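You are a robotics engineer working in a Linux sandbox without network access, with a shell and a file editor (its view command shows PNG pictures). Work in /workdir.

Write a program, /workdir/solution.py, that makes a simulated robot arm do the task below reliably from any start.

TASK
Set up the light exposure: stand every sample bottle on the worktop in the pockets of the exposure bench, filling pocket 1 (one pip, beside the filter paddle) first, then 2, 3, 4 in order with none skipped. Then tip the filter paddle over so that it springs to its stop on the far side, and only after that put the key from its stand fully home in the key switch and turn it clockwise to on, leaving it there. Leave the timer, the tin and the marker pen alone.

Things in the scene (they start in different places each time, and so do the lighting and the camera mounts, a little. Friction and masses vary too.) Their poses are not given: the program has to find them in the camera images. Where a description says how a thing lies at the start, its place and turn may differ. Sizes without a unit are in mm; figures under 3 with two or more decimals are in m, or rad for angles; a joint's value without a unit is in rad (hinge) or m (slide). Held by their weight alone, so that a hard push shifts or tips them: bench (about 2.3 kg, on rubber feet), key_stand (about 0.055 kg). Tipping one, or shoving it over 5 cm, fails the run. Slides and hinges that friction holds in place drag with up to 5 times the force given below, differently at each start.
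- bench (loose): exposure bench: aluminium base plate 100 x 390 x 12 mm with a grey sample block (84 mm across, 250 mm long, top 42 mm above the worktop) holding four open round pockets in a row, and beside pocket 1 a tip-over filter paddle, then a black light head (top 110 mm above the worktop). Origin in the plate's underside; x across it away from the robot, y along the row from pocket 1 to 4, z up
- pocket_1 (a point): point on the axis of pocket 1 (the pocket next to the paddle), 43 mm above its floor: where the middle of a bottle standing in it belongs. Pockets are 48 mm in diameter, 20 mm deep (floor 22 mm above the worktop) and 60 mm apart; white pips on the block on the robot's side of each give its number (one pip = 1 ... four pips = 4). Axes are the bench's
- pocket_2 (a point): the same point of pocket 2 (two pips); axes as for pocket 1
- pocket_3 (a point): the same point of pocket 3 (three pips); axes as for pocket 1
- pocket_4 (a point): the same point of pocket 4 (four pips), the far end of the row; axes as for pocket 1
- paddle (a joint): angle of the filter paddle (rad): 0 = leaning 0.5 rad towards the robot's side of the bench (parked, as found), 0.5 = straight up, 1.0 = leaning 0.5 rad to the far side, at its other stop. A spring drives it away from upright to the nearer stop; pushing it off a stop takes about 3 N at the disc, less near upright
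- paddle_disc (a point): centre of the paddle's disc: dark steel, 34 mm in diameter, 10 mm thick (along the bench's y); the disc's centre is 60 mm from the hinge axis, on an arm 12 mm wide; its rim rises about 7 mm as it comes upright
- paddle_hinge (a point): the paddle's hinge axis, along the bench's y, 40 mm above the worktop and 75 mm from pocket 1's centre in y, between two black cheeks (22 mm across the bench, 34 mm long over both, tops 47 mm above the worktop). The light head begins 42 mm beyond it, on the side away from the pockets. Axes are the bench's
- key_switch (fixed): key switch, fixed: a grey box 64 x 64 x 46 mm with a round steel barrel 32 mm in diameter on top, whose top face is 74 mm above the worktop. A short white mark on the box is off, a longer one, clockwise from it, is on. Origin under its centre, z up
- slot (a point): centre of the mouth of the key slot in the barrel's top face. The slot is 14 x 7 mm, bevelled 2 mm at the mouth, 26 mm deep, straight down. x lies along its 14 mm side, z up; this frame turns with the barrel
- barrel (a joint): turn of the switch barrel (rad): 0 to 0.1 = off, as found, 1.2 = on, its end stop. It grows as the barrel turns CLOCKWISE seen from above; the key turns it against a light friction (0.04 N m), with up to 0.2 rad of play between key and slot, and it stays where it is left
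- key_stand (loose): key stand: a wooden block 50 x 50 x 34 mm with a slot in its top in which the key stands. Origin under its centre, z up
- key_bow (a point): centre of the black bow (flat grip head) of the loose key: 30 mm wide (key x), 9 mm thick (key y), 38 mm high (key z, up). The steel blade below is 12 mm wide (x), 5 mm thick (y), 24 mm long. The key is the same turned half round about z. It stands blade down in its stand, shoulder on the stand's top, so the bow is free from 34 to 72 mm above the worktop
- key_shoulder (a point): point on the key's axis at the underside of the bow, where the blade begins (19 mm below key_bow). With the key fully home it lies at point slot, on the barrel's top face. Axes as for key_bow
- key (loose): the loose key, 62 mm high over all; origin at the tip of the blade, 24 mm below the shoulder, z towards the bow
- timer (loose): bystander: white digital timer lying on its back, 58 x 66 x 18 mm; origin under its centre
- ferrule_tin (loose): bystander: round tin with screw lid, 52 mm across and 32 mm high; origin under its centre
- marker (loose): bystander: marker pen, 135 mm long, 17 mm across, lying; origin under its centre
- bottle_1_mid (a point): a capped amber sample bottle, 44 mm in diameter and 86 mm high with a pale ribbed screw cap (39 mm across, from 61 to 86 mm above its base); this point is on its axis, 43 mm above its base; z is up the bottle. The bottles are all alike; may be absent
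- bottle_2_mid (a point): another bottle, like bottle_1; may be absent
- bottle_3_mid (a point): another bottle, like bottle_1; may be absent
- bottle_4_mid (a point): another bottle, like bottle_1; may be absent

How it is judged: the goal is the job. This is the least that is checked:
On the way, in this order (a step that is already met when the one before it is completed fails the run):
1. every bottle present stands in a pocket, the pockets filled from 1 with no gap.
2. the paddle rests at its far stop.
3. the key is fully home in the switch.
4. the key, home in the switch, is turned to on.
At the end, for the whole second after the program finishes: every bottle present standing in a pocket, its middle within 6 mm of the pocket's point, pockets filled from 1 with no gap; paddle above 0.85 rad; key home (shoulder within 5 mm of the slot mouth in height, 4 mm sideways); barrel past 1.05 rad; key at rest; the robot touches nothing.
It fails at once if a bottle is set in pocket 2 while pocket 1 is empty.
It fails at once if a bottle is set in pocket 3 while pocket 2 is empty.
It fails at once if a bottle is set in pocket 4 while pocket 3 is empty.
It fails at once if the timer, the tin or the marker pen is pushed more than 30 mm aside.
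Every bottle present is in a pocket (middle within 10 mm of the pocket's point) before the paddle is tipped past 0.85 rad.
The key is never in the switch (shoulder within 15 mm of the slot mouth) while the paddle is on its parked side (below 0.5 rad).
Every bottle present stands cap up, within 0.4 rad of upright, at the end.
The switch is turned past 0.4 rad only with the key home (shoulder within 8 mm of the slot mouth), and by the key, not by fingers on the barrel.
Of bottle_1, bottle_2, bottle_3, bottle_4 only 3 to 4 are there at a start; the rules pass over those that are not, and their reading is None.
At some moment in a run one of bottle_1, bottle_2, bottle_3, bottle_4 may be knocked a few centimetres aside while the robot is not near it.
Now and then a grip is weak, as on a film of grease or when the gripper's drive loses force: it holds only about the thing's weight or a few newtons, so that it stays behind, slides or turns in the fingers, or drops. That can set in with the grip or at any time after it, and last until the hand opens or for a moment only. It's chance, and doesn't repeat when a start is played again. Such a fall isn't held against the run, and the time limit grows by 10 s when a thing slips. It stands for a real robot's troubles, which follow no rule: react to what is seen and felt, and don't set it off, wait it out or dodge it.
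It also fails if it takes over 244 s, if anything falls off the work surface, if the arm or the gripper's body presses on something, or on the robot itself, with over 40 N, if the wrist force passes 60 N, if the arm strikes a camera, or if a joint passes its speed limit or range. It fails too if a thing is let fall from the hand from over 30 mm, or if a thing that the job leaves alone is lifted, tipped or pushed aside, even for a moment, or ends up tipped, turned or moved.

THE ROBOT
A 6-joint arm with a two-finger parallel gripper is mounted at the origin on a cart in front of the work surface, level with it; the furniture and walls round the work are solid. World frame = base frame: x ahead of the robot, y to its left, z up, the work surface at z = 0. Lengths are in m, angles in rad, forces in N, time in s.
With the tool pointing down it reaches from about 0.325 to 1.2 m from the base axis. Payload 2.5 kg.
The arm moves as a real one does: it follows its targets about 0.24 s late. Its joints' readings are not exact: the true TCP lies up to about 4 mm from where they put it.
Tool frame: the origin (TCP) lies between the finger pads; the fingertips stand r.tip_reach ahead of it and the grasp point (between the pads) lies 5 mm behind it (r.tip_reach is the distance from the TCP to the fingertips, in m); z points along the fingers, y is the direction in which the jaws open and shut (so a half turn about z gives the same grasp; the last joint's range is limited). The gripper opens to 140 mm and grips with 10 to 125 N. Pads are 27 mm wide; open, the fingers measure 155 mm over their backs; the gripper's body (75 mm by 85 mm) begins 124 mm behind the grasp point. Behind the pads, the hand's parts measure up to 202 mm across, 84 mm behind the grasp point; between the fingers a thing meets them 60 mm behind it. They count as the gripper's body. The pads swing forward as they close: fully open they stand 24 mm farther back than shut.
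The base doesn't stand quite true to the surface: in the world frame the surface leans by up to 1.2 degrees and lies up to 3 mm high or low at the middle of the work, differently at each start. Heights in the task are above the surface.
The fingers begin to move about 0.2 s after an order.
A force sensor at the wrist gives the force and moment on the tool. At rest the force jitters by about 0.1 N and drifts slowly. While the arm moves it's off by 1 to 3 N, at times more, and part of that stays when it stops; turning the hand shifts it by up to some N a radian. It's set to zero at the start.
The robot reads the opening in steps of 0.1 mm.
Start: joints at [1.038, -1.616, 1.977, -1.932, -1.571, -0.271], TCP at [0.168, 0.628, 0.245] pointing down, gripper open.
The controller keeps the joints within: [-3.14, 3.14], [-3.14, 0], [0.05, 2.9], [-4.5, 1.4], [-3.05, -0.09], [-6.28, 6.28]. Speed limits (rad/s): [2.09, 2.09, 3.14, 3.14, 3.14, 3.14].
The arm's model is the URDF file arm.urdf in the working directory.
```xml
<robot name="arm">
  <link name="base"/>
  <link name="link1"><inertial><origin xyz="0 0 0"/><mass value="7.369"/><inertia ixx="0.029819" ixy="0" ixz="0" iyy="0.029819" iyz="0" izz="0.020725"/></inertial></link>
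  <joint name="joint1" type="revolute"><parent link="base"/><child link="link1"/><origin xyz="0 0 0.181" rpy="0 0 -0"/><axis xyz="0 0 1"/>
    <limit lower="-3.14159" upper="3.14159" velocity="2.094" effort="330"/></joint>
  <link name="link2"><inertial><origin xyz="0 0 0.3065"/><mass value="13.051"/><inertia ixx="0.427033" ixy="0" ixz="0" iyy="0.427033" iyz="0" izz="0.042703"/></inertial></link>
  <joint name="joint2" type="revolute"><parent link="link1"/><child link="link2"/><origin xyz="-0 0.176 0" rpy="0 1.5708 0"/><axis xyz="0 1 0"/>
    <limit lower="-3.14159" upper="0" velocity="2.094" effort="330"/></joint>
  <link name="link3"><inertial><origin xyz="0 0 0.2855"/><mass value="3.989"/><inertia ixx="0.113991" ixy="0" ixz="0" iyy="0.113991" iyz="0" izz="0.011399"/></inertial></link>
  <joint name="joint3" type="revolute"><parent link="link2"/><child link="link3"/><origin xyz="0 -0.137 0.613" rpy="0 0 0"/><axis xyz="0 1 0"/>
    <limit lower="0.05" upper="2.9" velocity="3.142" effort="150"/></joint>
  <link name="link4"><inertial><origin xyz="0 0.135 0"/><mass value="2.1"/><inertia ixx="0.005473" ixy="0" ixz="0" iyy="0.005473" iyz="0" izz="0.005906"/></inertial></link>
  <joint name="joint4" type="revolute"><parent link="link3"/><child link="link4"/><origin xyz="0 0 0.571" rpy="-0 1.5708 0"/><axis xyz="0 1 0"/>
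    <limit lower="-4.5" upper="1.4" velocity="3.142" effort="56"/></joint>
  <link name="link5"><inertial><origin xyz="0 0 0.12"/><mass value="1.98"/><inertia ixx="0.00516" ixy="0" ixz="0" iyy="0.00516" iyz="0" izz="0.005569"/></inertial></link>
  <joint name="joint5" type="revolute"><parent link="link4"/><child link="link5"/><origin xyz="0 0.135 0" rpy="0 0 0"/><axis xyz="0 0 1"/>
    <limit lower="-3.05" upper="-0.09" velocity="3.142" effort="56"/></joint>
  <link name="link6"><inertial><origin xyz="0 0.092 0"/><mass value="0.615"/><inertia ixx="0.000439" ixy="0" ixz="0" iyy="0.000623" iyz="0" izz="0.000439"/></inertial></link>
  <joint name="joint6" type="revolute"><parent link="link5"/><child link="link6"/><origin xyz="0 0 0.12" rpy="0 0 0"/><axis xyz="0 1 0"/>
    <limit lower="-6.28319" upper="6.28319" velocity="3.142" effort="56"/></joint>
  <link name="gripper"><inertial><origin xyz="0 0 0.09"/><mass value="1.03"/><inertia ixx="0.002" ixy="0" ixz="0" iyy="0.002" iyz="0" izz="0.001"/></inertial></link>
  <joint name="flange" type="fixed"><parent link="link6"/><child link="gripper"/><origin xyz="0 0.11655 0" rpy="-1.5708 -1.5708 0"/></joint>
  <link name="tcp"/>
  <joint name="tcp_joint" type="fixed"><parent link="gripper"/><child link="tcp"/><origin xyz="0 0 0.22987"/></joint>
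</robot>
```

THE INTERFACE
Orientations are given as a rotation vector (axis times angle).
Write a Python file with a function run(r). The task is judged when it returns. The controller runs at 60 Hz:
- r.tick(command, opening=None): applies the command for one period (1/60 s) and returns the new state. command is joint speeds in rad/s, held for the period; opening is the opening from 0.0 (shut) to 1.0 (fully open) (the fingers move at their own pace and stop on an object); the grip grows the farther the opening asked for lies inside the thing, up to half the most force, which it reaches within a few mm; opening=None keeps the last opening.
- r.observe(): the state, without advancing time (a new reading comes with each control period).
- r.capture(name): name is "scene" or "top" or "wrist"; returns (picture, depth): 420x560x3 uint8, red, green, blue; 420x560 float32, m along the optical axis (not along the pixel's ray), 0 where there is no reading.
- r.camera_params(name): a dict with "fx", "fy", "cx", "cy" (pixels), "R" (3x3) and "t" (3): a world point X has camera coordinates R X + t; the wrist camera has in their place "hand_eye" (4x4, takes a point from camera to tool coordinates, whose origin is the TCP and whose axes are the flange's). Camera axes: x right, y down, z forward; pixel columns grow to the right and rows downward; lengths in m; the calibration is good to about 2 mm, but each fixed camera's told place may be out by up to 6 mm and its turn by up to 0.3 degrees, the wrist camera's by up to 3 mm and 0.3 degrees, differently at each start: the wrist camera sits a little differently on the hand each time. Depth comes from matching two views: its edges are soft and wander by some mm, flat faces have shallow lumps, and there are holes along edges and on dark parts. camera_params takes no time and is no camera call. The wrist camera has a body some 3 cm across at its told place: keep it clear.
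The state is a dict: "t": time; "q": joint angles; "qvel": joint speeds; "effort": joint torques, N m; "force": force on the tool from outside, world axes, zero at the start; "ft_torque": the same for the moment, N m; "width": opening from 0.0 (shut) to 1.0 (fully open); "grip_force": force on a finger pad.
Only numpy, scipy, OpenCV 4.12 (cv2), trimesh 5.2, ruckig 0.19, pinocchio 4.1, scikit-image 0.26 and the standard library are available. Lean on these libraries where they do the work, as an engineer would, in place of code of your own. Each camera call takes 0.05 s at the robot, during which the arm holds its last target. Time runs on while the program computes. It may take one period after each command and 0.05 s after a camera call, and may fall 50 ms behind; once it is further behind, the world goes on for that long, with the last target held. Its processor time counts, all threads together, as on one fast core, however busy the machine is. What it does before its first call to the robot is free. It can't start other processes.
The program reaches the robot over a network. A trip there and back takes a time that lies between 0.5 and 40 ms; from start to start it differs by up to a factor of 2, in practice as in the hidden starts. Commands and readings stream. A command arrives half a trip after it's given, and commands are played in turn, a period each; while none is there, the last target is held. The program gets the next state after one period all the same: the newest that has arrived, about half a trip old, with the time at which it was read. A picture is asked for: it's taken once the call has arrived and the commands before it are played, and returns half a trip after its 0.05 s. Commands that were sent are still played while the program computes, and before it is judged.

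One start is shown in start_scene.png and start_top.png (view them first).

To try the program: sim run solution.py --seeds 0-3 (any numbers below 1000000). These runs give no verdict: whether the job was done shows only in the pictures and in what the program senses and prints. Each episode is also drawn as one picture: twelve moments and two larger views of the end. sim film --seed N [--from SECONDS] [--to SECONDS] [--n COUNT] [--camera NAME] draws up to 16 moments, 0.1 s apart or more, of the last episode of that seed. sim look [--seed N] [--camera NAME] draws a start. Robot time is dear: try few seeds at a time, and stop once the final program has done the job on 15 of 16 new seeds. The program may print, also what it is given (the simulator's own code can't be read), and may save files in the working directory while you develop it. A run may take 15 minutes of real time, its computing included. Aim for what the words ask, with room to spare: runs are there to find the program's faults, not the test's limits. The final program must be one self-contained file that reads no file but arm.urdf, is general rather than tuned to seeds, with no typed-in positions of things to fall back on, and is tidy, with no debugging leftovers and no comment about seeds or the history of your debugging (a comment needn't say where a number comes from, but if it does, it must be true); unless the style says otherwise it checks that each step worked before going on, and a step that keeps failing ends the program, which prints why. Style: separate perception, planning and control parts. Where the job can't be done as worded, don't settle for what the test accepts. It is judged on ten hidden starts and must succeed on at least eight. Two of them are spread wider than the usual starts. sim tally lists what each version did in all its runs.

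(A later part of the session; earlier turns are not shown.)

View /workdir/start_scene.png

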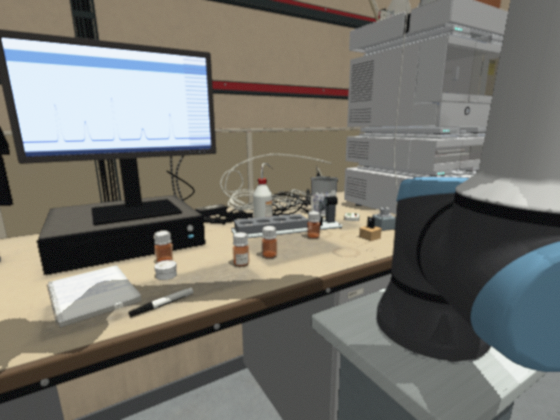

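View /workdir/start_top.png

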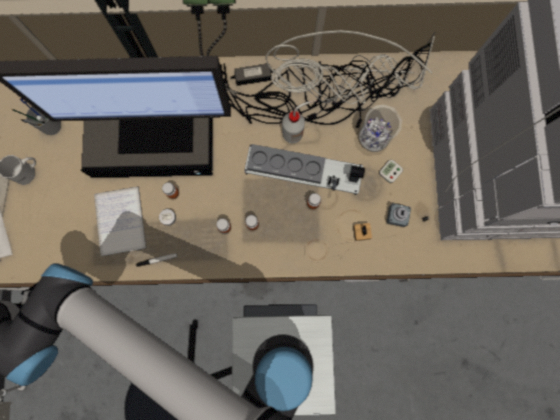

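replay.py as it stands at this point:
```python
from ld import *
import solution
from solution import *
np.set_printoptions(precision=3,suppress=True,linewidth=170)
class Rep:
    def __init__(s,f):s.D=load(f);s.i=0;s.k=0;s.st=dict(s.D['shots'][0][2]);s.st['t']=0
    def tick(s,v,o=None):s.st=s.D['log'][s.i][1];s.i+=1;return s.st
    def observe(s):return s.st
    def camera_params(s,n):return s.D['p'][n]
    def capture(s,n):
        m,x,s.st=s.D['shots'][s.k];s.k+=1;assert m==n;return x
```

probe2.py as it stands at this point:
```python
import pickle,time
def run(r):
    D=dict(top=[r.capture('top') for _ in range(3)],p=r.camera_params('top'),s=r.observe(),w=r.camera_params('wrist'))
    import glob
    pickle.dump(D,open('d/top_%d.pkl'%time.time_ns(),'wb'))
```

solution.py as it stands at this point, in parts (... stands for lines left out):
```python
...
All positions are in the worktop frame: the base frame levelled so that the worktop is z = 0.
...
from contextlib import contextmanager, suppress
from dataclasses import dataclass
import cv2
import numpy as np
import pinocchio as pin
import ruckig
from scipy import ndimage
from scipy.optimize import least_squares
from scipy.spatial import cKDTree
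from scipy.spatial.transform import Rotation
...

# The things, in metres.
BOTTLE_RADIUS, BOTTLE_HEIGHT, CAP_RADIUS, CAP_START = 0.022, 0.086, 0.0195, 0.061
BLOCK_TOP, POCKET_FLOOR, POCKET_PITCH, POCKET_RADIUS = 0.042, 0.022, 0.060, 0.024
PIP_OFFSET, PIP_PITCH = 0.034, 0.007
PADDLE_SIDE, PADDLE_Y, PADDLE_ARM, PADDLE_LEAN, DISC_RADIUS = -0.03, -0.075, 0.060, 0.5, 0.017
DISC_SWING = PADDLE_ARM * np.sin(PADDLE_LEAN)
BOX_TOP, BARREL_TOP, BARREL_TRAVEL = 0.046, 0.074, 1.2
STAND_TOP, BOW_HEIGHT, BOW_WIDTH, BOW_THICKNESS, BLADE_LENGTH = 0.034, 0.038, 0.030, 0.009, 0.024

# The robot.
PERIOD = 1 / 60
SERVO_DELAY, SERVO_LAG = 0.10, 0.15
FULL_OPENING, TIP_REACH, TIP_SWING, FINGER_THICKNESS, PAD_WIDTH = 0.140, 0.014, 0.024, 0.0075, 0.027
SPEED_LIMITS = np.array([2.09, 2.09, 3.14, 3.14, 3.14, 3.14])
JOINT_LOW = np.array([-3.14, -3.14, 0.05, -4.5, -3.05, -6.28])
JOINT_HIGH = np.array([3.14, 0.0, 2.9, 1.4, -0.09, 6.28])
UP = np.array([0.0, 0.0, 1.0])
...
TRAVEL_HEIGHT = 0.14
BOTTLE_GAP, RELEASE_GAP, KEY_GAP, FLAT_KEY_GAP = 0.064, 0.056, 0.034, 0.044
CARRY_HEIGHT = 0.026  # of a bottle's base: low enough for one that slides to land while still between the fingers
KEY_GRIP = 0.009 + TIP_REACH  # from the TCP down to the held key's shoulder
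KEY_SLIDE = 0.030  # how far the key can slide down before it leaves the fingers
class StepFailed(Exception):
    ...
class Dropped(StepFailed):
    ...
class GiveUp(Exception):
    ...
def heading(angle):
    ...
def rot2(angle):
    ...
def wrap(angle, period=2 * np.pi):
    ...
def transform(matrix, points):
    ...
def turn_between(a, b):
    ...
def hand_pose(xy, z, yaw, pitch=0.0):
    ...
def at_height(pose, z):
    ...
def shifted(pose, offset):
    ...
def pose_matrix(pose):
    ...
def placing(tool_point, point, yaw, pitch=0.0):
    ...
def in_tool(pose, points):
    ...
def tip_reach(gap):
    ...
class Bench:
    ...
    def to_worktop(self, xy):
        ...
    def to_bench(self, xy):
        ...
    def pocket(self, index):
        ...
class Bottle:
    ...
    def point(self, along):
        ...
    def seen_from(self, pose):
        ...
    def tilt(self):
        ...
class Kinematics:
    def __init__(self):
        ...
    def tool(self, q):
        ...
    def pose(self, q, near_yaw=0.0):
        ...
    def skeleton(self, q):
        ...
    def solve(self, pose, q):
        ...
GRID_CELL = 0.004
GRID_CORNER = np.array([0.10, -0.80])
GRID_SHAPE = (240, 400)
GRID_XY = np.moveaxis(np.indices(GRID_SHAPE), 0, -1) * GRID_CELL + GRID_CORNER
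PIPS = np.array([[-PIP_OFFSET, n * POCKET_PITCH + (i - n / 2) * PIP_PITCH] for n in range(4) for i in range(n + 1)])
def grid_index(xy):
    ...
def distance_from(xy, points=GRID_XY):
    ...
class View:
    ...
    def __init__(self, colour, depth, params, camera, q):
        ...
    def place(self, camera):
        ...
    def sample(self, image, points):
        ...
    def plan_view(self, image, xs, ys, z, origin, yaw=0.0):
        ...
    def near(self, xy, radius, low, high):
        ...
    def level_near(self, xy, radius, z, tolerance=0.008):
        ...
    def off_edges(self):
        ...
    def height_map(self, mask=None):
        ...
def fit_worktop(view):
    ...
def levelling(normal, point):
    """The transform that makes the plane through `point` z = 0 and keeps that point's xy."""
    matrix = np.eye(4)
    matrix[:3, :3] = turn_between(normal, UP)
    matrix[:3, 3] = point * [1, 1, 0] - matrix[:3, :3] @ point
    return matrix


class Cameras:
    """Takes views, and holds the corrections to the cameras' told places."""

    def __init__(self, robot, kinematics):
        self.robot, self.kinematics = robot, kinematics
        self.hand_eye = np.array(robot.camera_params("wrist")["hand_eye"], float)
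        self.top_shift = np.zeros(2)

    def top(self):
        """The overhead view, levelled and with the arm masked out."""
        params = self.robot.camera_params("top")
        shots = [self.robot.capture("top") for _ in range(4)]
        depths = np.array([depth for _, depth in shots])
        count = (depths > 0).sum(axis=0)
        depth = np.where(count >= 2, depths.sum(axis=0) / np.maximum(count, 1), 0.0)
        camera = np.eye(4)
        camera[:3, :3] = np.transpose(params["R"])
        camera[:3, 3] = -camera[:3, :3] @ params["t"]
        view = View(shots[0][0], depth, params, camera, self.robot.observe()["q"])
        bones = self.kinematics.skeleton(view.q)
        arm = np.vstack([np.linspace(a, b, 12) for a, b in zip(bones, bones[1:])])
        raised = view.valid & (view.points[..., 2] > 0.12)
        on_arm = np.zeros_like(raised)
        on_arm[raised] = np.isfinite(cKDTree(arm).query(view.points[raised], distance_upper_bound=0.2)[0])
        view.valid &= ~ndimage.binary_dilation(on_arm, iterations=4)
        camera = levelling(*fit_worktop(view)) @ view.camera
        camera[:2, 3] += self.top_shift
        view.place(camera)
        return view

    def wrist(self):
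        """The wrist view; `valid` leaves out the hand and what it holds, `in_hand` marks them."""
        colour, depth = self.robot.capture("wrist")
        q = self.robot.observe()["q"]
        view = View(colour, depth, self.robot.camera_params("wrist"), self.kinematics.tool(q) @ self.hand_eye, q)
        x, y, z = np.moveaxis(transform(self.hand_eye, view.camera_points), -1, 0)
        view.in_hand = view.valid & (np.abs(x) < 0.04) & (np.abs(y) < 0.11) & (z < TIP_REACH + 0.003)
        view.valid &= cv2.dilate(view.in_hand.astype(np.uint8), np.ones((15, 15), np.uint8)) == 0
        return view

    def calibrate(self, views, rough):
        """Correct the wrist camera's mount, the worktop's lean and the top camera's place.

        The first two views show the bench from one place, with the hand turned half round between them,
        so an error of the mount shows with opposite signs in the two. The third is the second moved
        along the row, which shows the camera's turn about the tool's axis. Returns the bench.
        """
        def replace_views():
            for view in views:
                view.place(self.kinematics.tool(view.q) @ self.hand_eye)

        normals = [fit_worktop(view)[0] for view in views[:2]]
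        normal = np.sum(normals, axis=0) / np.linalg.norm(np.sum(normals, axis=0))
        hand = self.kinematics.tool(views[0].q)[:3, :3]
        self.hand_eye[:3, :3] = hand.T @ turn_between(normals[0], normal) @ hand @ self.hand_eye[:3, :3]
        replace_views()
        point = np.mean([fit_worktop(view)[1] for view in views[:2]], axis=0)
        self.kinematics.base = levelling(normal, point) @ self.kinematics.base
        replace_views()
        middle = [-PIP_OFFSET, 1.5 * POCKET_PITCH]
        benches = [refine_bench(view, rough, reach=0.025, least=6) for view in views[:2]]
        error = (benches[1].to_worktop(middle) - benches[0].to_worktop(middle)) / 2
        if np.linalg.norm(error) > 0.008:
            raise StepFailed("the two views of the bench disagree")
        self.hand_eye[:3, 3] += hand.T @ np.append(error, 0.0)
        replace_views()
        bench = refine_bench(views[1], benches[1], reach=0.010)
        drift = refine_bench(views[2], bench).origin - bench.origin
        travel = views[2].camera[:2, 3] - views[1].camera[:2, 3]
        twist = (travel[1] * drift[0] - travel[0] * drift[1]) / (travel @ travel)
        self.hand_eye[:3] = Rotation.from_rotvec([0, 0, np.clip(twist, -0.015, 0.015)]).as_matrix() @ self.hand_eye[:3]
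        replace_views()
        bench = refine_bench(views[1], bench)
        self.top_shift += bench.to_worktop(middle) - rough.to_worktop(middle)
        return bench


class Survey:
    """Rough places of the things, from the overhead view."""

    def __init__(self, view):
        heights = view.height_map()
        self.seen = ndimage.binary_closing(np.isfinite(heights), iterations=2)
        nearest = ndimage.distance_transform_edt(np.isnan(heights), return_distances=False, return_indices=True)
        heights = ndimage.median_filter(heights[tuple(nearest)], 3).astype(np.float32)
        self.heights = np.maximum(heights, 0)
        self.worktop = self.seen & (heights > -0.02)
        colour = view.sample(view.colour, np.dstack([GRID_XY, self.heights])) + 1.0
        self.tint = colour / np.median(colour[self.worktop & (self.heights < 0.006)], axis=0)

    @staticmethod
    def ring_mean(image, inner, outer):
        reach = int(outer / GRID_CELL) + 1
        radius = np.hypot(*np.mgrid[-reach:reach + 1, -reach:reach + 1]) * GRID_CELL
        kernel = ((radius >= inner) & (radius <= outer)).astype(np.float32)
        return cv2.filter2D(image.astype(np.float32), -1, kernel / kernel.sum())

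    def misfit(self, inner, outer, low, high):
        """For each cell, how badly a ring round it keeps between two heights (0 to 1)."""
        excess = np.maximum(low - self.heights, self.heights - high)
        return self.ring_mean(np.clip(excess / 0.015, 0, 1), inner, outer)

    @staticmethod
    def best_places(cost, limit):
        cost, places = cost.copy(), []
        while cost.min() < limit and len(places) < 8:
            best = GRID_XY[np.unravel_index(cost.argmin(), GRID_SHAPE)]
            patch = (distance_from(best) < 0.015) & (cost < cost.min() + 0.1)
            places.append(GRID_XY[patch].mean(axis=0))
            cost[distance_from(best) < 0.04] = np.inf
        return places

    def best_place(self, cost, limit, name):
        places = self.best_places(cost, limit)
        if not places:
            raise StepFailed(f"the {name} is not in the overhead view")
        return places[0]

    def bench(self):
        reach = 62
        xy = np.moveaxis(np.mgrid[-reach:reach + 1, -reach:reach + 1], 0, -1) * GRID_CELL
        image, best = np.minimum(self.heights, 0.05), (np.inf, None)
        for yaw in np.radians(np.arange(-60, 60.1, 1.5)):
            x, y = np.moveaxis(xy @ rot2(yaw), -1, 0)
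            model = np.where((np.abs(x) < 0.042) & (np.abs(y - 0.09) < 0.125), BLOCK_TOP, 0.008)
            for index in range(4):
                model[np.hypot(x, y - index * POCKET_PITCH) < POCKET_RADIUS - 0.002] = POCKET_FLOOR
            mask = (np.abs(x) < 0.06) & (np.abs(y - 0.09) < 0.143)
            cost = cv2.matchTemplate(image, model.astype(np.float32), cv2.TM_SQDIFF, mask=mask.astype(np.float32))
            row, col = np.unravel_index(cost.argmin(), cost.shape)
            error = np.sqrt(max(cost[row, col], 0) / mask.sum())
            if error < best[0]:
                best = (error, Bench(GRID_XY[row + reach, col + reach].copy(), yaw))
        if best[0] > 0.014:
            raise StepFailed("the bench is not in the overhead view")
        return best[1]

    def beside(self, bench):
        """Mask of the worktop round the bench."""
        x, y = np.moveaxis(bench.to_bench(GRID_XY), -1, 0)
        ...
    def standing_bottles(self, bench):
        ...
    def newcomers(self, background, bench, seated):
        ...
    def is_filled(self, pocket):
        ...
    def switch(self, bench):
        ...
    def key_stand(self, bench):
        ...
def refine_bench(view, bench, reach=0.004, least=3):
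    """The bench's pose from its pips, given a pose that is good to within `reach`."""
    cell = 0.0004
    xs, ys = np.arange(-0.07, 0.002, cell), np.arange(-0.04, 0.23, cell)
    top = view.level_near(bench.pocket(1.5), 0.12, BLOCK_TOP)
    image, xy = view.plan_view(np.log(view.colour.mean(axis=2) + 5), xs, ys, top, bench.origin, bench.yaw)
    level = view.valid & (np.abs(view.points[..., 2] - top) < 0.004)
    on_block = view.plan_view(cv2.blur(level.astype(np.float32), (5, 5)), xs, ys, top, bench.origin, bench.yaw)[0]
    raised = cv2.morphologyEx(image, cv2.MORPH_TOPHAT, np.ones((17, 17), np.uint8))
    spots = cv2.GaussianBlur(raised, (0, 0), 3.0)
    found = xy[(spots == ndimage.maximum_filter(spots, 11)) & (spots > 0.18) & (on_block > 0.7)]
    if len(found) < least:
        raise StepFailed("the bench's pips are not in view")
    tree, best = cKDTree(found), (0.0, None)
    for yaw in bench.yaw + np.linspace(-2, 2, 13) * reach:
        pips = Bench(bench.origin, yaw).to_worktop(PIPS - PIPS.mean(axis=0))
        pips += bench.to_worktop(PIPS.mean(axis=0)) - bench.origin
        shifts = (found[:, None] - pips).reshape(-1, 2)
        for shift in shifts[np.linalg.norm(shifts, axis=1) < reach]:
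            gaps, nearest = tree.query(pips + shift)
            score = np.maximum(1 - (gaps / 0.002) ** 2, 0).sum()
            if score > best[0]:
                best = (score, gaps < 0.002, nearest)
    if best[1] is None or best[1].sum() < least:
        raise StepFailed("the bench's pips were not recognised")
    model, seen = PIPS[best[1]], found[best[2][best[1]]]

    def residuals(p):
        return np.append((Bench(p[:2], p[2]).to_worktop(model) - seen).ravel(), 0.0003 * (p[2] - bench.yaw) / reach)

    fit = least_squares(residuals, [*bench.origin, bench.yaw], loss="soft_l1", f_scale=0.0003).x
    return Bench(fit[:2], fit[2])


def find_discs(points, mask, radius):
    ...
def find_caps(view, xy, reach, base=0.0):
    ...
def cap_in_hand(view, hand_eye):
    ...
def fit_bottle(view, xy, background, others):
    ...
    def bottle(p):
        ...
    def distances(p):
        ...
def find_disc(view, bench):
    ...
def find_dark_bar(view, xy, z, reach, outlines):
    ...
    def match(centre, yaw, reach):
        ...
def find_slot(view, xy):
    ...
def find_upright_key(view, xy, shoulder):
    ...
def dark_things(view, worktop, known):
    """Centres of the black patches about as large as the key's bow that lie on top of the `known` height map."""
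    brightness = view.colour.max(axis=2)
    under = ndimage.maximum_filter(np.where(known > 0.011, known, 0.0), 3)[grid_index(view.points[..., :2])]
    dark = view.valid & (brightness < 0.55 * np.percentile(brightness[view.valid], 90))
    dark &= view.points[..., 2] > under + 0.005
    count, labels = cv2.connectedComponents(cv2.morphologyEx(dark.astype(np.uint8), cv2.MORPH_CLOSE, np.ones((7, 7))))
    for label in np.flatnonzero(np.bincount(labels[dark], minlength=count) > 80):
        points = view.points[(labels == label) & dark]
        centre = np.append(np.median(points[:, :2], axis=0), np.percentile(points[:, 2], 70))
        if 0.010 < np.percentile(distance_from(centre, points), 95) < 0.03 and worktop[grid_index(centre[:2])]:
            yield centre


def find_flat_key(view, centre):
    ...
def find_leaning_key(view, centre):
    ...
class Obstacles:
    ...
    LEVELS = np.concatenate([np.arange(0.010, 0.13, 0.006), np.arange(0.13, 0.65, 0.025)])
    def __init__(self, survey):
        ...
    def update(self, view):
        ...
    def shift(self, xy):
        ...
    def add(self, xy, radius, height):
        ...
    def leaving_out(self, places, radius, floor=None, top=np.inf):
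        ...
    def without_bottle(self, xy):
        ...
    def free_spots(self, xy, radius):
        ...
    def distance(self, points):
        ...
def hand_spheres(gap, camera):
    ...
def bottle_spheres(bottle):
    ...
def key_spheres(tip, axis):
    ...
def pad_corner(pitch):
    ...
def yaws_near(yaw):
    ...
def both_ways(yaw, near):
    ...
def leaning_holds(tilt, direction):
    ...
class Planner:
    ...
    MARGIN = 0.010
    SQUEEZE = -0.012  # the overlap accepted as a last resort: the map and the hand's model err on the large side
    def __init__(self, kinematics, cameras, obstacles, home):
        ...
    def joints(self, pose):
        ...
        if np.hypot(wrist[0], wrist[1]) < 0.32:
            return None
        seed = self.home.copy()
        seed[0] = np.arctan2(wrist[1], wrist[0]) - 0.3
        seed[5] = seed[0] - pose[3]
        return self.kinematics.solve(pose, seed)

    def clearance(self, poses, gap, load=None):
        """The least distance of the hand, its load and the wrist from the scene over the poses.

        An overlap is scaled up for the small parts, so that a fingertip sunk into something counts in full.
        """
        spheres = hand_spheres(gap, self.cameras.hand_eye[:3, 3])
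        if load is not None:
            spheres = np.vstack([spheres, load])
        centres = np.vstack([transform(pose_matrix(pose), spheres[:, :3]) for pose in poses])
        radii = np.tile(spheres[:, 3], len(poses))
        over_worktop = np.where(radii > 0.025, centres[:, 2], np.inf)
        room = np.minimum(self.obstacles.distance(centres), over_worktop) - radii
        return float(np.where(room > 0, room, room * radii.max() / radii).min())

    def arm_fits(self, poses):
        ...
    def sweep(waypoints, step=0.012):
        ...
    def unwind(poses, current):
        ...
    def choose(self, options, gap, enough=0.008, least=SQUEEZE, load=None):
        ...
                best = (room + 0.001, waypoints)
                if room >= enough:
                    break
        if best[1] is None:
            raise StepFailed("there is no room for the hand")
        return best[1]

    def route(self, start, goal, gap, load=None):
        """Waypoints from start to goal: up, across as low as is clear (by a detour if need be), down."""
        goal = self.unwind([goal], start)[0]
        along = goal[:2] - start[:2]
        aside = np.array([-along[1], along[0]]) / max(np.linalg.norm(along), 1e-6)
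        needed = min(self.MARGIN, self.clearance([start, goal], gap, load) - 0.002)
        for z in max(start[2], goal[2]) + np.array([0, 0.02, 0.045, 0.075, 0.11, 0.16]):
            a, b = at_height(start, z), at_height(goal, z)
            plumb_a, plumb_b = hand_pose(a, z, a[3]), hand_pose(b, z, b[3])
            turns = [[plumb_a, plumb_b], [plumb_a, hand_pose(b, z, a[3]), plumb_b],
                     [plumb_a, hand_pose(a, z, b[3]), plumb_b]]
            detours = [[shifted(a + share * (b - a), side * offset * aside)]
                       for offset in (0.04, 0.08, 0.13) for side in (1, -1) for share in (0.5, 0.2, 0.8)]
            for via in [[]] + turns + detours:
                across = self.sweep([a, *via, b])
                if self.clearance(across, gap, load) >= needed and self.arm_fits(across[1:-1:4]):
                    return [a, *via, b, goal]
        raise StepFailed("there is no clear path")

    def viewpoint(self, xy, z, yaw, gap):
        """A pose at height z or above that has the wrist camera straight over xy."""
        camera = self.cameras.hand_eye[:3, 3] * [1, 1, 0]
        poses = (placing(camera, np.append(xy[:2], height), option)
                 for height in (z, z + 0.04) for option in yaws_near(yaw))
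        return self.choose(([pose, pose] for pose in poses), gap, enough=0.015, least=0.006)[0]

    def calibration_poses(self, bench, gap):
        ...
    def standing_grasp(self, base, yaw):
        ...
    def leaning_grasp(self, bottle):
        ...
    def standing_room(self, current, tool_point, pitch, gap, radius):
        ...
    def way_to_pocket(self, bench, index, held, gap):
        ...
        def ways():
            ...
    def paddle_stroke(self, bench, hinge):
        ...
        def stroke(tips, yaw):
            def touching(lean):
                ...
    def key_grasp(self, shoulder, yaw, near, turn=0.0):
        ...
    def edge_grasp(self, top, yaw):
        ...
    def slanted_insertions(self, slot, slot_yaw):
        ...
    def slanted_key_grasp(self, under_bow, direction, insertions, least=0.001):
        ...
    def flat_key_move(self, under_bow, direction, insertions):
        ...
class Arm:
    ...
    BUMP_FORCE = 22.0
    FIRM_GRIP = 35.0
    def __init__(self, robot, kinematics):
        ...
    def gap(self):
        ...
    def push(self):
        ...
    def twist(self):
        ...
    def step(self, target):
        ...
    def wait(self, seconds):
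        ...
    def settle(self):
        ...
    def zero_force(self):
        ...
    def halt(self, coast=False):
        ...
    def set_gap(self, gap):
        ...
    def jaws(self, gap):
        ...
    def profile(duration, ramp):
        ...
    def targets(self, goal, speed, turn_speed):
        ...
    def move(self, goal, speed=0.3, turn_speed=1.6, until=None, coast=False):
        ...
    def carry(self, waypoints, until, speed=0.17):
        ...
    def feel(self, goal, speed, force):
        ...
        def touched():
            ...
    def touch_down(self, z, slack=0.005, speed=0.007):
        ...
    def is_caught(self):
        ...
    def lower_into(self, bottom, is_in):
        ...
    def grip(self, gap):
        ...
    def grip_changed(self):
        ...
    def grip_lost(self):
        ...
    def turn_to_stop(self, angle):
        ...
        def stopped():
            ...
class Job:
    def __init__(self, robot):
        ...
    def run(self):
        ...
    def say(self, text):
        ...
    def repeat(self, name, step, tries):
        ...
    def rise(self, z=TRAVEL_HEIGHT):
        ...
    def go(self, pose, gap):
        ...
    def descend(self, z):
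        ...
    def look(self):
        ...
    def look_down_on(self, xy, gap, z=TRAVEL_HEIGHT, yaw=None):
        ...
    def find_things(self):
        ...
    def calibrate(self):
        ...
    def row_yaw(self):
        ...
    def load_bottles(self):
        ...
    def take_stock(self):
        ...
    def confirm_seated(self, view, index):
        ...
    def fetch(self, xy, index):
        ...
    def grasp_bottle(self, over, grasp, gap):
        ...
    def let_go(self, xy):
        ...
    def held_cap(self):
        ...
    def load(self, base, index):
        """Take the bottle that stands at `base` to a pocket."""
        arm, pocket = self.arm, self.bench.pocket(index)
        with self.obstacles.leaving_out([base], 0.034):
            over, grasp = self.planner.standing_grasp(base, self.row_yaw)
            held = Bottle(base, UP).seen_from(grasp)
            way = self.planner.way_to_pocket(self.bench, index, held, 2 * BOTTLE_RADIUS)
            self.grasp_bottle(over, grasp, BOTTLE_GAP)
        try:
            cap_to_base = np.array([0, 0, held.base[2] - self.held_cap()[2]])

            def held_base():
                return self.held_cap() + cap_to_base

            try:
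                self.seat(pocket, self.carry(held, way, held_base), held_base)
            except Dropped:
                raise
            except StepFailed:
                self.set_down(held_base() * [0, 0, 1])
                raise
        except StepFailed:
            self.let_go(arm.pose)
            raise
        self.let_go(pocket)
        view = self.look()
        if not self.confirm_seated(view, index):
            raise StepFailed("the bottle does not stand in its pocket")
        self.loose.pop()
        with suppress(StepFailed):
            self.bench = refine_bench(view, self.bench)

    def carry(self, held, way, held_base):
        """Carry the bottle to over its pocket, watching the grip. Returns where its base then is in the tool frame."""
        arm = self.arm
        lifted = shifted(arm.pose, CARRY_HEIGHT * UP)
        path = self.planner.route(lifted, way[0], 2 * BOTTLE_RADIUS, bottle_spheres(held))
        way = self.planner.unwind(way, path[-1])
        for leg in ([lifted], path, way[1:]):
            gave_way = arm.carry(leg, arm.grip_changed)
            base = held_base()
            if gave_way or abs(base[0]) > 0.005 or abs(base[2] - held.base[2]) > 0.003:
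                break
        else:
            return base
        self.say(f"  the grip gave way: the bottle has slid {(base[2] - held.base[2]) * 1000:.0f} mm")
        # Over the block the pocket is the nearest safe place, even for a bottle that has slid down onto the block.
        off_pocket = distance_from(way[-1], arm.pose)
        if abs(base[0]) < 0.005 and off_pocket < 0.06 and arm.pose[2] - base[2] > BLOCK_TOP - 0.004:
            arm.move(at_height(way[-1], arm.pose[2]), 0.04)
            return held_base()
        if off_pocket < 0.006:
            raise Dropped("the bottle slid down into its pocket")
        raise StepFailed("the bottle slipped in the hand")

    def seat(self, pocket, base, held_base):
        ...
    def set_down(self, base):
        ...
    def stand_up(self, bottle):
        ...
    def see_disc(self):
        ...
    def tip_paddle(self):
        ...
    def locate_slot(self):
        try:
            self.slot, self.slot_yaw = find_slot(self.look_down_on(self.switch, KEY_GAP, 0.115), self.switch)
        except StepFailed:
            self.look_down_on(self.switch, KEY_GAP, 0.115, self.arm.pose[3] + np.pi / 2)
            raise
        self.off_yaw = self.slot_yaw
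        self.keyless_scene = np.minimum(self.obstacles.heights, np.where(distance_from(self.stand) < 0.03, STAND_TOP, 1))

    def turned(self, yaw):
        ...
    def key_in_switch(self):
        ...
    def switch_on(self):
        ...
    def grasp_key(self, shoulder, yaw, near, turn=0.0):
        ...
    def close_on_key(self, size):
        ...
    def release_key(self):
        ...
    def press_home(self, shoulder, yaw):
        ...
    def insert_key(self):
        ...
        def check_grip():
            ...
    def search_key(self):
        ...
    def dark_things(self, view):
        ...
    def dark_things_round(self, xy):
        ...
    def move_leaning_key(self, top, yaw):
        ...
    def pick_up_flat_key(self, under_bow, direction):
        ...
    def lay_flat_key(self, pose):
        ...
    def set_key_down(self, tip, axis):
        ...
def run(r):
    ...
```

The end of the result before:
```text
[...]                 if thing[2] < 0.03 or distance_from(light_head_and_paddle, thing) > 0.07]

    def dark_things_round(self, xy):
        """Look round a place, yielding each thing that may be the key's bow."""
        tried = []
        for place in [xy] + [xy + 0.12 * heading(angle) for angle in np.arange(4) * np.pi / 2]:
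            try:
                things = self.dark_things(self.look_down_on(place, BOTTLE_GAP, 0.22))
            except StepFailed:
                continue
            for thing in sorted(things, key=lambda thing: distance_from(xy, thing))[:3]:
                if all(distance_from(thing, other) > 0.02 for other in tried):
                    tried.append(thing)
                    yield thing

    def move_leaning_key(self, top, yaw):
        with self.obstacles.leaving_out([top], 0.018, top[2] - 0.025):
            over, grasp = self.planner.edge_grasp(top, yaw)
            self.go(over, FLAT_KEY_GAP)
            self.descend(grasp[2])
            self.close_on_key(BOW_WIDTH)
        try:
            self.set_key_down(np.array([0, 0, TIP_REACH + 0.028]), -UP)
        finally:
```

```bash
cd /workdir; python - <<'E'
exec(open('ed.py').read())
rep("    dark &= view.points[..., 2] > under + 0.005\n","    dark &= (view.colour[..., 0] - view.colour[..., 2] < 32) & (view.points[..., 2] > under + 0.005)\n")
rep("        self.keyless_scene = np.minimum(self.obstacles.heights, np.where(distance_from(self.stand) < 0.03, STAND_TOP, 1))\n",
"        self.keyless_scene = np.where(distance_from(self.stand) < 0.03, STAND_TOP, self.obstacles.heights)\n")
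rep("BOX_TOP, BARREL_TOP, BARREL_TRAVEL = 0.046, 0.074, 1.2","BARREL_TOP, BARREL_TRAVEL = 0.074, 1.2")
rep('''    def clearance(self, poses, gap, load=None):
        """The least distance of the hand, its load and the wrist from the scene over the poses.
''','''    def clearance(self, poses, gap, load=None):
        return self.clearances(poses, gap, load).min()

    def clearances(self, poses, gap, load=None):
        """The least distance of the hand, its load and the wrist from the scene, at each pose.
''')
rep("return float(np.where(room > 0, room, room * radii.max() / radii).min())","return np.where(room > 0, room, room * radii.max() / radii).reshape(len(poses), -1).min(axis=1)")
between("    def route(self","    def viewpoint(",'''    @staticmethod
    def crossings(start, goal):
        """Level paths from over the start to over the goal: the lowest first, and the straightest at each height."""
        along = goal[:2] - start[:2]
        aside = np.array([-along[1], along[0]]) / max(np.linalg.norm(along), 1e-6)
        for z in max(start[2], goal[2]) + np.array([0, 0.02, 0.045, 0.075, 0.11, 0.16]):
            a, b = at_height(start, z), at_height(goal, z)
            yield [a, b]
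            plumb_a, plumb_b = hand_pose(a, z, a[3]), hand_pose(b, z, b[3])
            for turn in ([], [hand_pose(b, z, a[3])], [hand_pose(a, z, b[3])]):
                yield [a, plumb_a, *turn, plumb_b, b]
            for offset in (0.04, -0.04, 0.08, -0.08, 0.13, -0.13):
                for share in (0.5, 0.2, 0.8):
                    yield [a, shifted(a + share * (b - a), offset * aside), b]

    def route(self, start, goal, gap, load=None):
        """Waypoints from start to goal: up, across as low as is clear, down.

        Where an end has less room than the margin, the path is allowed as little near that end, or failing that all along.
        """
        goal = self.unwind([goal], start)[0]
        at_start, at_goal = self.clearances([start, goal], gap, load) - 0.002
        for growth in (0.25, 0.0):
            for waypoints in self.crossings(start, goal):
                poses = np.array(self.sweep(waypoints))
                needed = np.minimum(at_start + growth * distance_from(start, poses),
                                    at_goal + growth * distance_from(goal, poses))
                if np.all(self.clearances(poses, gap, load) >= np.minimum(needed, self.MARGIN)):
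                    if self.arm_fits(poses[1:-1:4]):
                        return waypoints + [goal]
        raise StepFailed("there is no clear path")

''')
rep("        Where an end has less room than the margin, the path is allowed as little near that end, or failing that all along.","        If an end has less room than the margin, the path may have as little near that end, or at worst all along.")
between('''        try:
            cap_to_base =''','''        self.let_go(pocket)
''','''        try:
            self.deliver(held, way, pocket)
        except StepFailed:
            self.let_go(arm.pose)
            raise
''')
rep('''    def carry(self, held, way, held_base):''','''    def deliver(self, held, way, pocket):
        """Bring the gripped bottle down in the pocket, or if that fails, on the worktop."""
        cap_to_base = np.array([0, 0, held.base[2] - self.held_cap()[2]])

        def held_base():
            return self.held_cap() + cap_to_base

        try:
            self.seat(pocket, self.carry(held, way, held_base), held_base)
        except Dropped:
            raise
        except StepFailed:
            self.set_down(held_base() * [0, 0, 1])
            raise

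    def carry(self, held, way, held_base):''')
save()
E
cat > t7.py <<'E'
from replay import *
import glob,inspect
src=inspect.getsource(refine_bench).replace("    model, seen =","    print(len(found),best[1].sum(),np.sort(spots[(spots == ndimage.maximum_filter(spots, 11)) & (spots > 0.06) & (on_block > 0.7)][best[2][best[1]]])[[0,-1]].round(2),end=' | ')\n    model, seen =").replace("spots > 0.18","spots > 0.06")
exec(src,solution.__dict__)
for f in sorted(glob.glob('d/run_*')):
    j=Job(Rep(f));j.find_things();h=j.cameras.hand_eye.copy();j.calibrate();print((j.cameras.hand_eye-h)[:2,3]*1000,j.cameras.top_shift*1000)
E
python t7.py; sim run probe2.py --seeds 100-123 | tail -1
```

```text
13 10 [0.14 0.46] | 16 10 [0.25 0.42] | 15 10 [0.25 0.42] | 13 6 [0.25 0.48] | 15 10 [0.25 0.42] | [-0.662  2.238] [ 1.931 -4.676]
17 10 [0.17 0.39] | 14 10 [0.25 0.37] | 14 10 [0.24 0.37] | 8 6 [0.19 0.41] | 14 10 [0.25 0.37] | [ 0.657 -0.786] [-5.198 -1.118]
11 10 [0.25 0.41] | 13 10 [0.31 0.41] | 13 10 [0.31 0.41] | 8 6 [0.25 0.42] | 13 10 [0.31 0.42] | [ 1.879 -1.33 ] [ 2.857 -6.583]
15 9 [0.1 0.4] | 14 10 [0.11 0.4 ] | 14 10 [0.11 0.4 ] | 13 6 [0.16 0.43] | 14 10 [0.11 0.4 ] | [-0.17  -0.681] [ 3.529 10.204]
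16 10 [0.24 0.39] | 16 10 [0.24 0.43] | 18 10 [0.24 0.43] | 13 6 [0.32 0.43] | 17 10 [0.24 0.43] | [-0.638 -0.045] [8.332 3.275]
16 10 [0.24 0.39] | 16 10 [0.24 0.43] | 18 10 [0.24 0.43] | 13 6 [0.32 0.44] | 17 10 [0.24 0.42] | [-0.641 -0.037] [8.239 3.287]
13 9 [0.26 0.48] | 13 10 [0.31 0.46] | 13 10 [0.31 0.46] | 16 6 [0.21 0.52] | 13 10 [0.3  0.46] | [-1.982 -0.791] [0.76  2.681]
20 10 [0.25 0.29] | 19 10 [0.19 0.32] | 17 10 [0.19 0.33] | 14 6 [0.28 0.31] | 18 10 [0.19 0.33] | [0.653 0.869] [0.808 4.54 ]
17 10 [0.26 0.37] | 13 10 [0.29 0.39] | 12 10 [0.29 0.37] | 12 6 [0.32 0.39] | 12 10 [0.29 0.37] | [ 0.165 -1.229] [-1.577  5.074]
14 9 [0.32 0.48] | 15 10 [0.28 0.47] | 15 10 [0.28 0.48] | 18 6 [0.38 0.54] | 16 10 [0.28 0.47] | [-0.11   1.166] [-4.011  0.744]
17 10 [0.25 0.37] | 14 10 [0.29 0.38] | 12 10 [0.29 0.38] | 12 6 [0.32 0.39] | 12 10 [0.29 0.37] | [ 0.145 -1.229] [-1.576  5.068]
10 10 [0.41 0.44] | 10 10 [0.47 0.51] | 11 10 [0.47 0.5 ] | 6 6 [0.47 0.48] | 10 10 [0.47 0.51] | [ 2.49 -0.31] [10.462  6.486]
16 10 [0.24 0.52] | 13 10 [0.31 0.53] | 12 10 [0.32 0.53] | 8 6 [0.35 0.56] | 12 10 [0.3  0.53] | [-0.73  -0.183] [-3.331 -2.843]
10 10 [0.26 0.46] | 13 10 [0.33 0.45] | 13 10 [0.32 0.45] | 10 6 [0.3  0.49] | 13 10 [0.32 0.45] | [2.201 1.662] [-0.242 -2.495]
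17 10 [0.23 0.37] | 18 10 [0.25 0.32] | 17 10 [0.25 0.32] | 16 6 [0.26 0.33] | 16 10 [0.25 0.32] | [ 1.267 -1.042] [-5.608  0.429]
19 10 [0.24 0.37] | 18 10 [0.25 0.32] | 17 10 [0.25 0.32] | 17 6 [0.26 0.33] | 16 10 [0.25 0.32] | [ 1.266 -0.986] [-5.594  0.426]
15 9 [0.32 0.48] | 15 10 [0.28 0.47] | 15 10 [0.28 0.47] | 18 6 [0.38 0.54] | 15 10 [0.28 0.47] | [-0.145  1.164] [-4.011  0.744]
20 10 [0.25 0.29] | 19 10 [0.19 0.33] | 17 10 [0.19 0.33] | 14 6 [0.28 0.31] | 19 10 [0.19 0.33] | [0.714 0.889] [0.776 4.548]
18 10 [0.25 0.3 ] | 19 10 [0.19 0.33] | 18 10 [0.19 0.33] | 13 6 [0.28 0.31] | 19 10 [0.19 0.33] | [0.632 0.87 ] [0.777 4.543]
19 10 [0.23 0.37] | 17 10 [0.25 0.32] | 16 10 [0.25 0.32] | 15 6 [0.26 0.33] | 15 10 [0.25 0.32] | [ 1.266 -0.986] [-5.588  0.44 ]
15 10 [0.32 0.48] | 15 10 [0.28 0.46] | 15 10 [0.28 0.47] | 19 6 [0.38 0.54] | 15 10 [0.28 0.47] | [-0.118  1.256] [-4.022  0.75 ]
24 run
```

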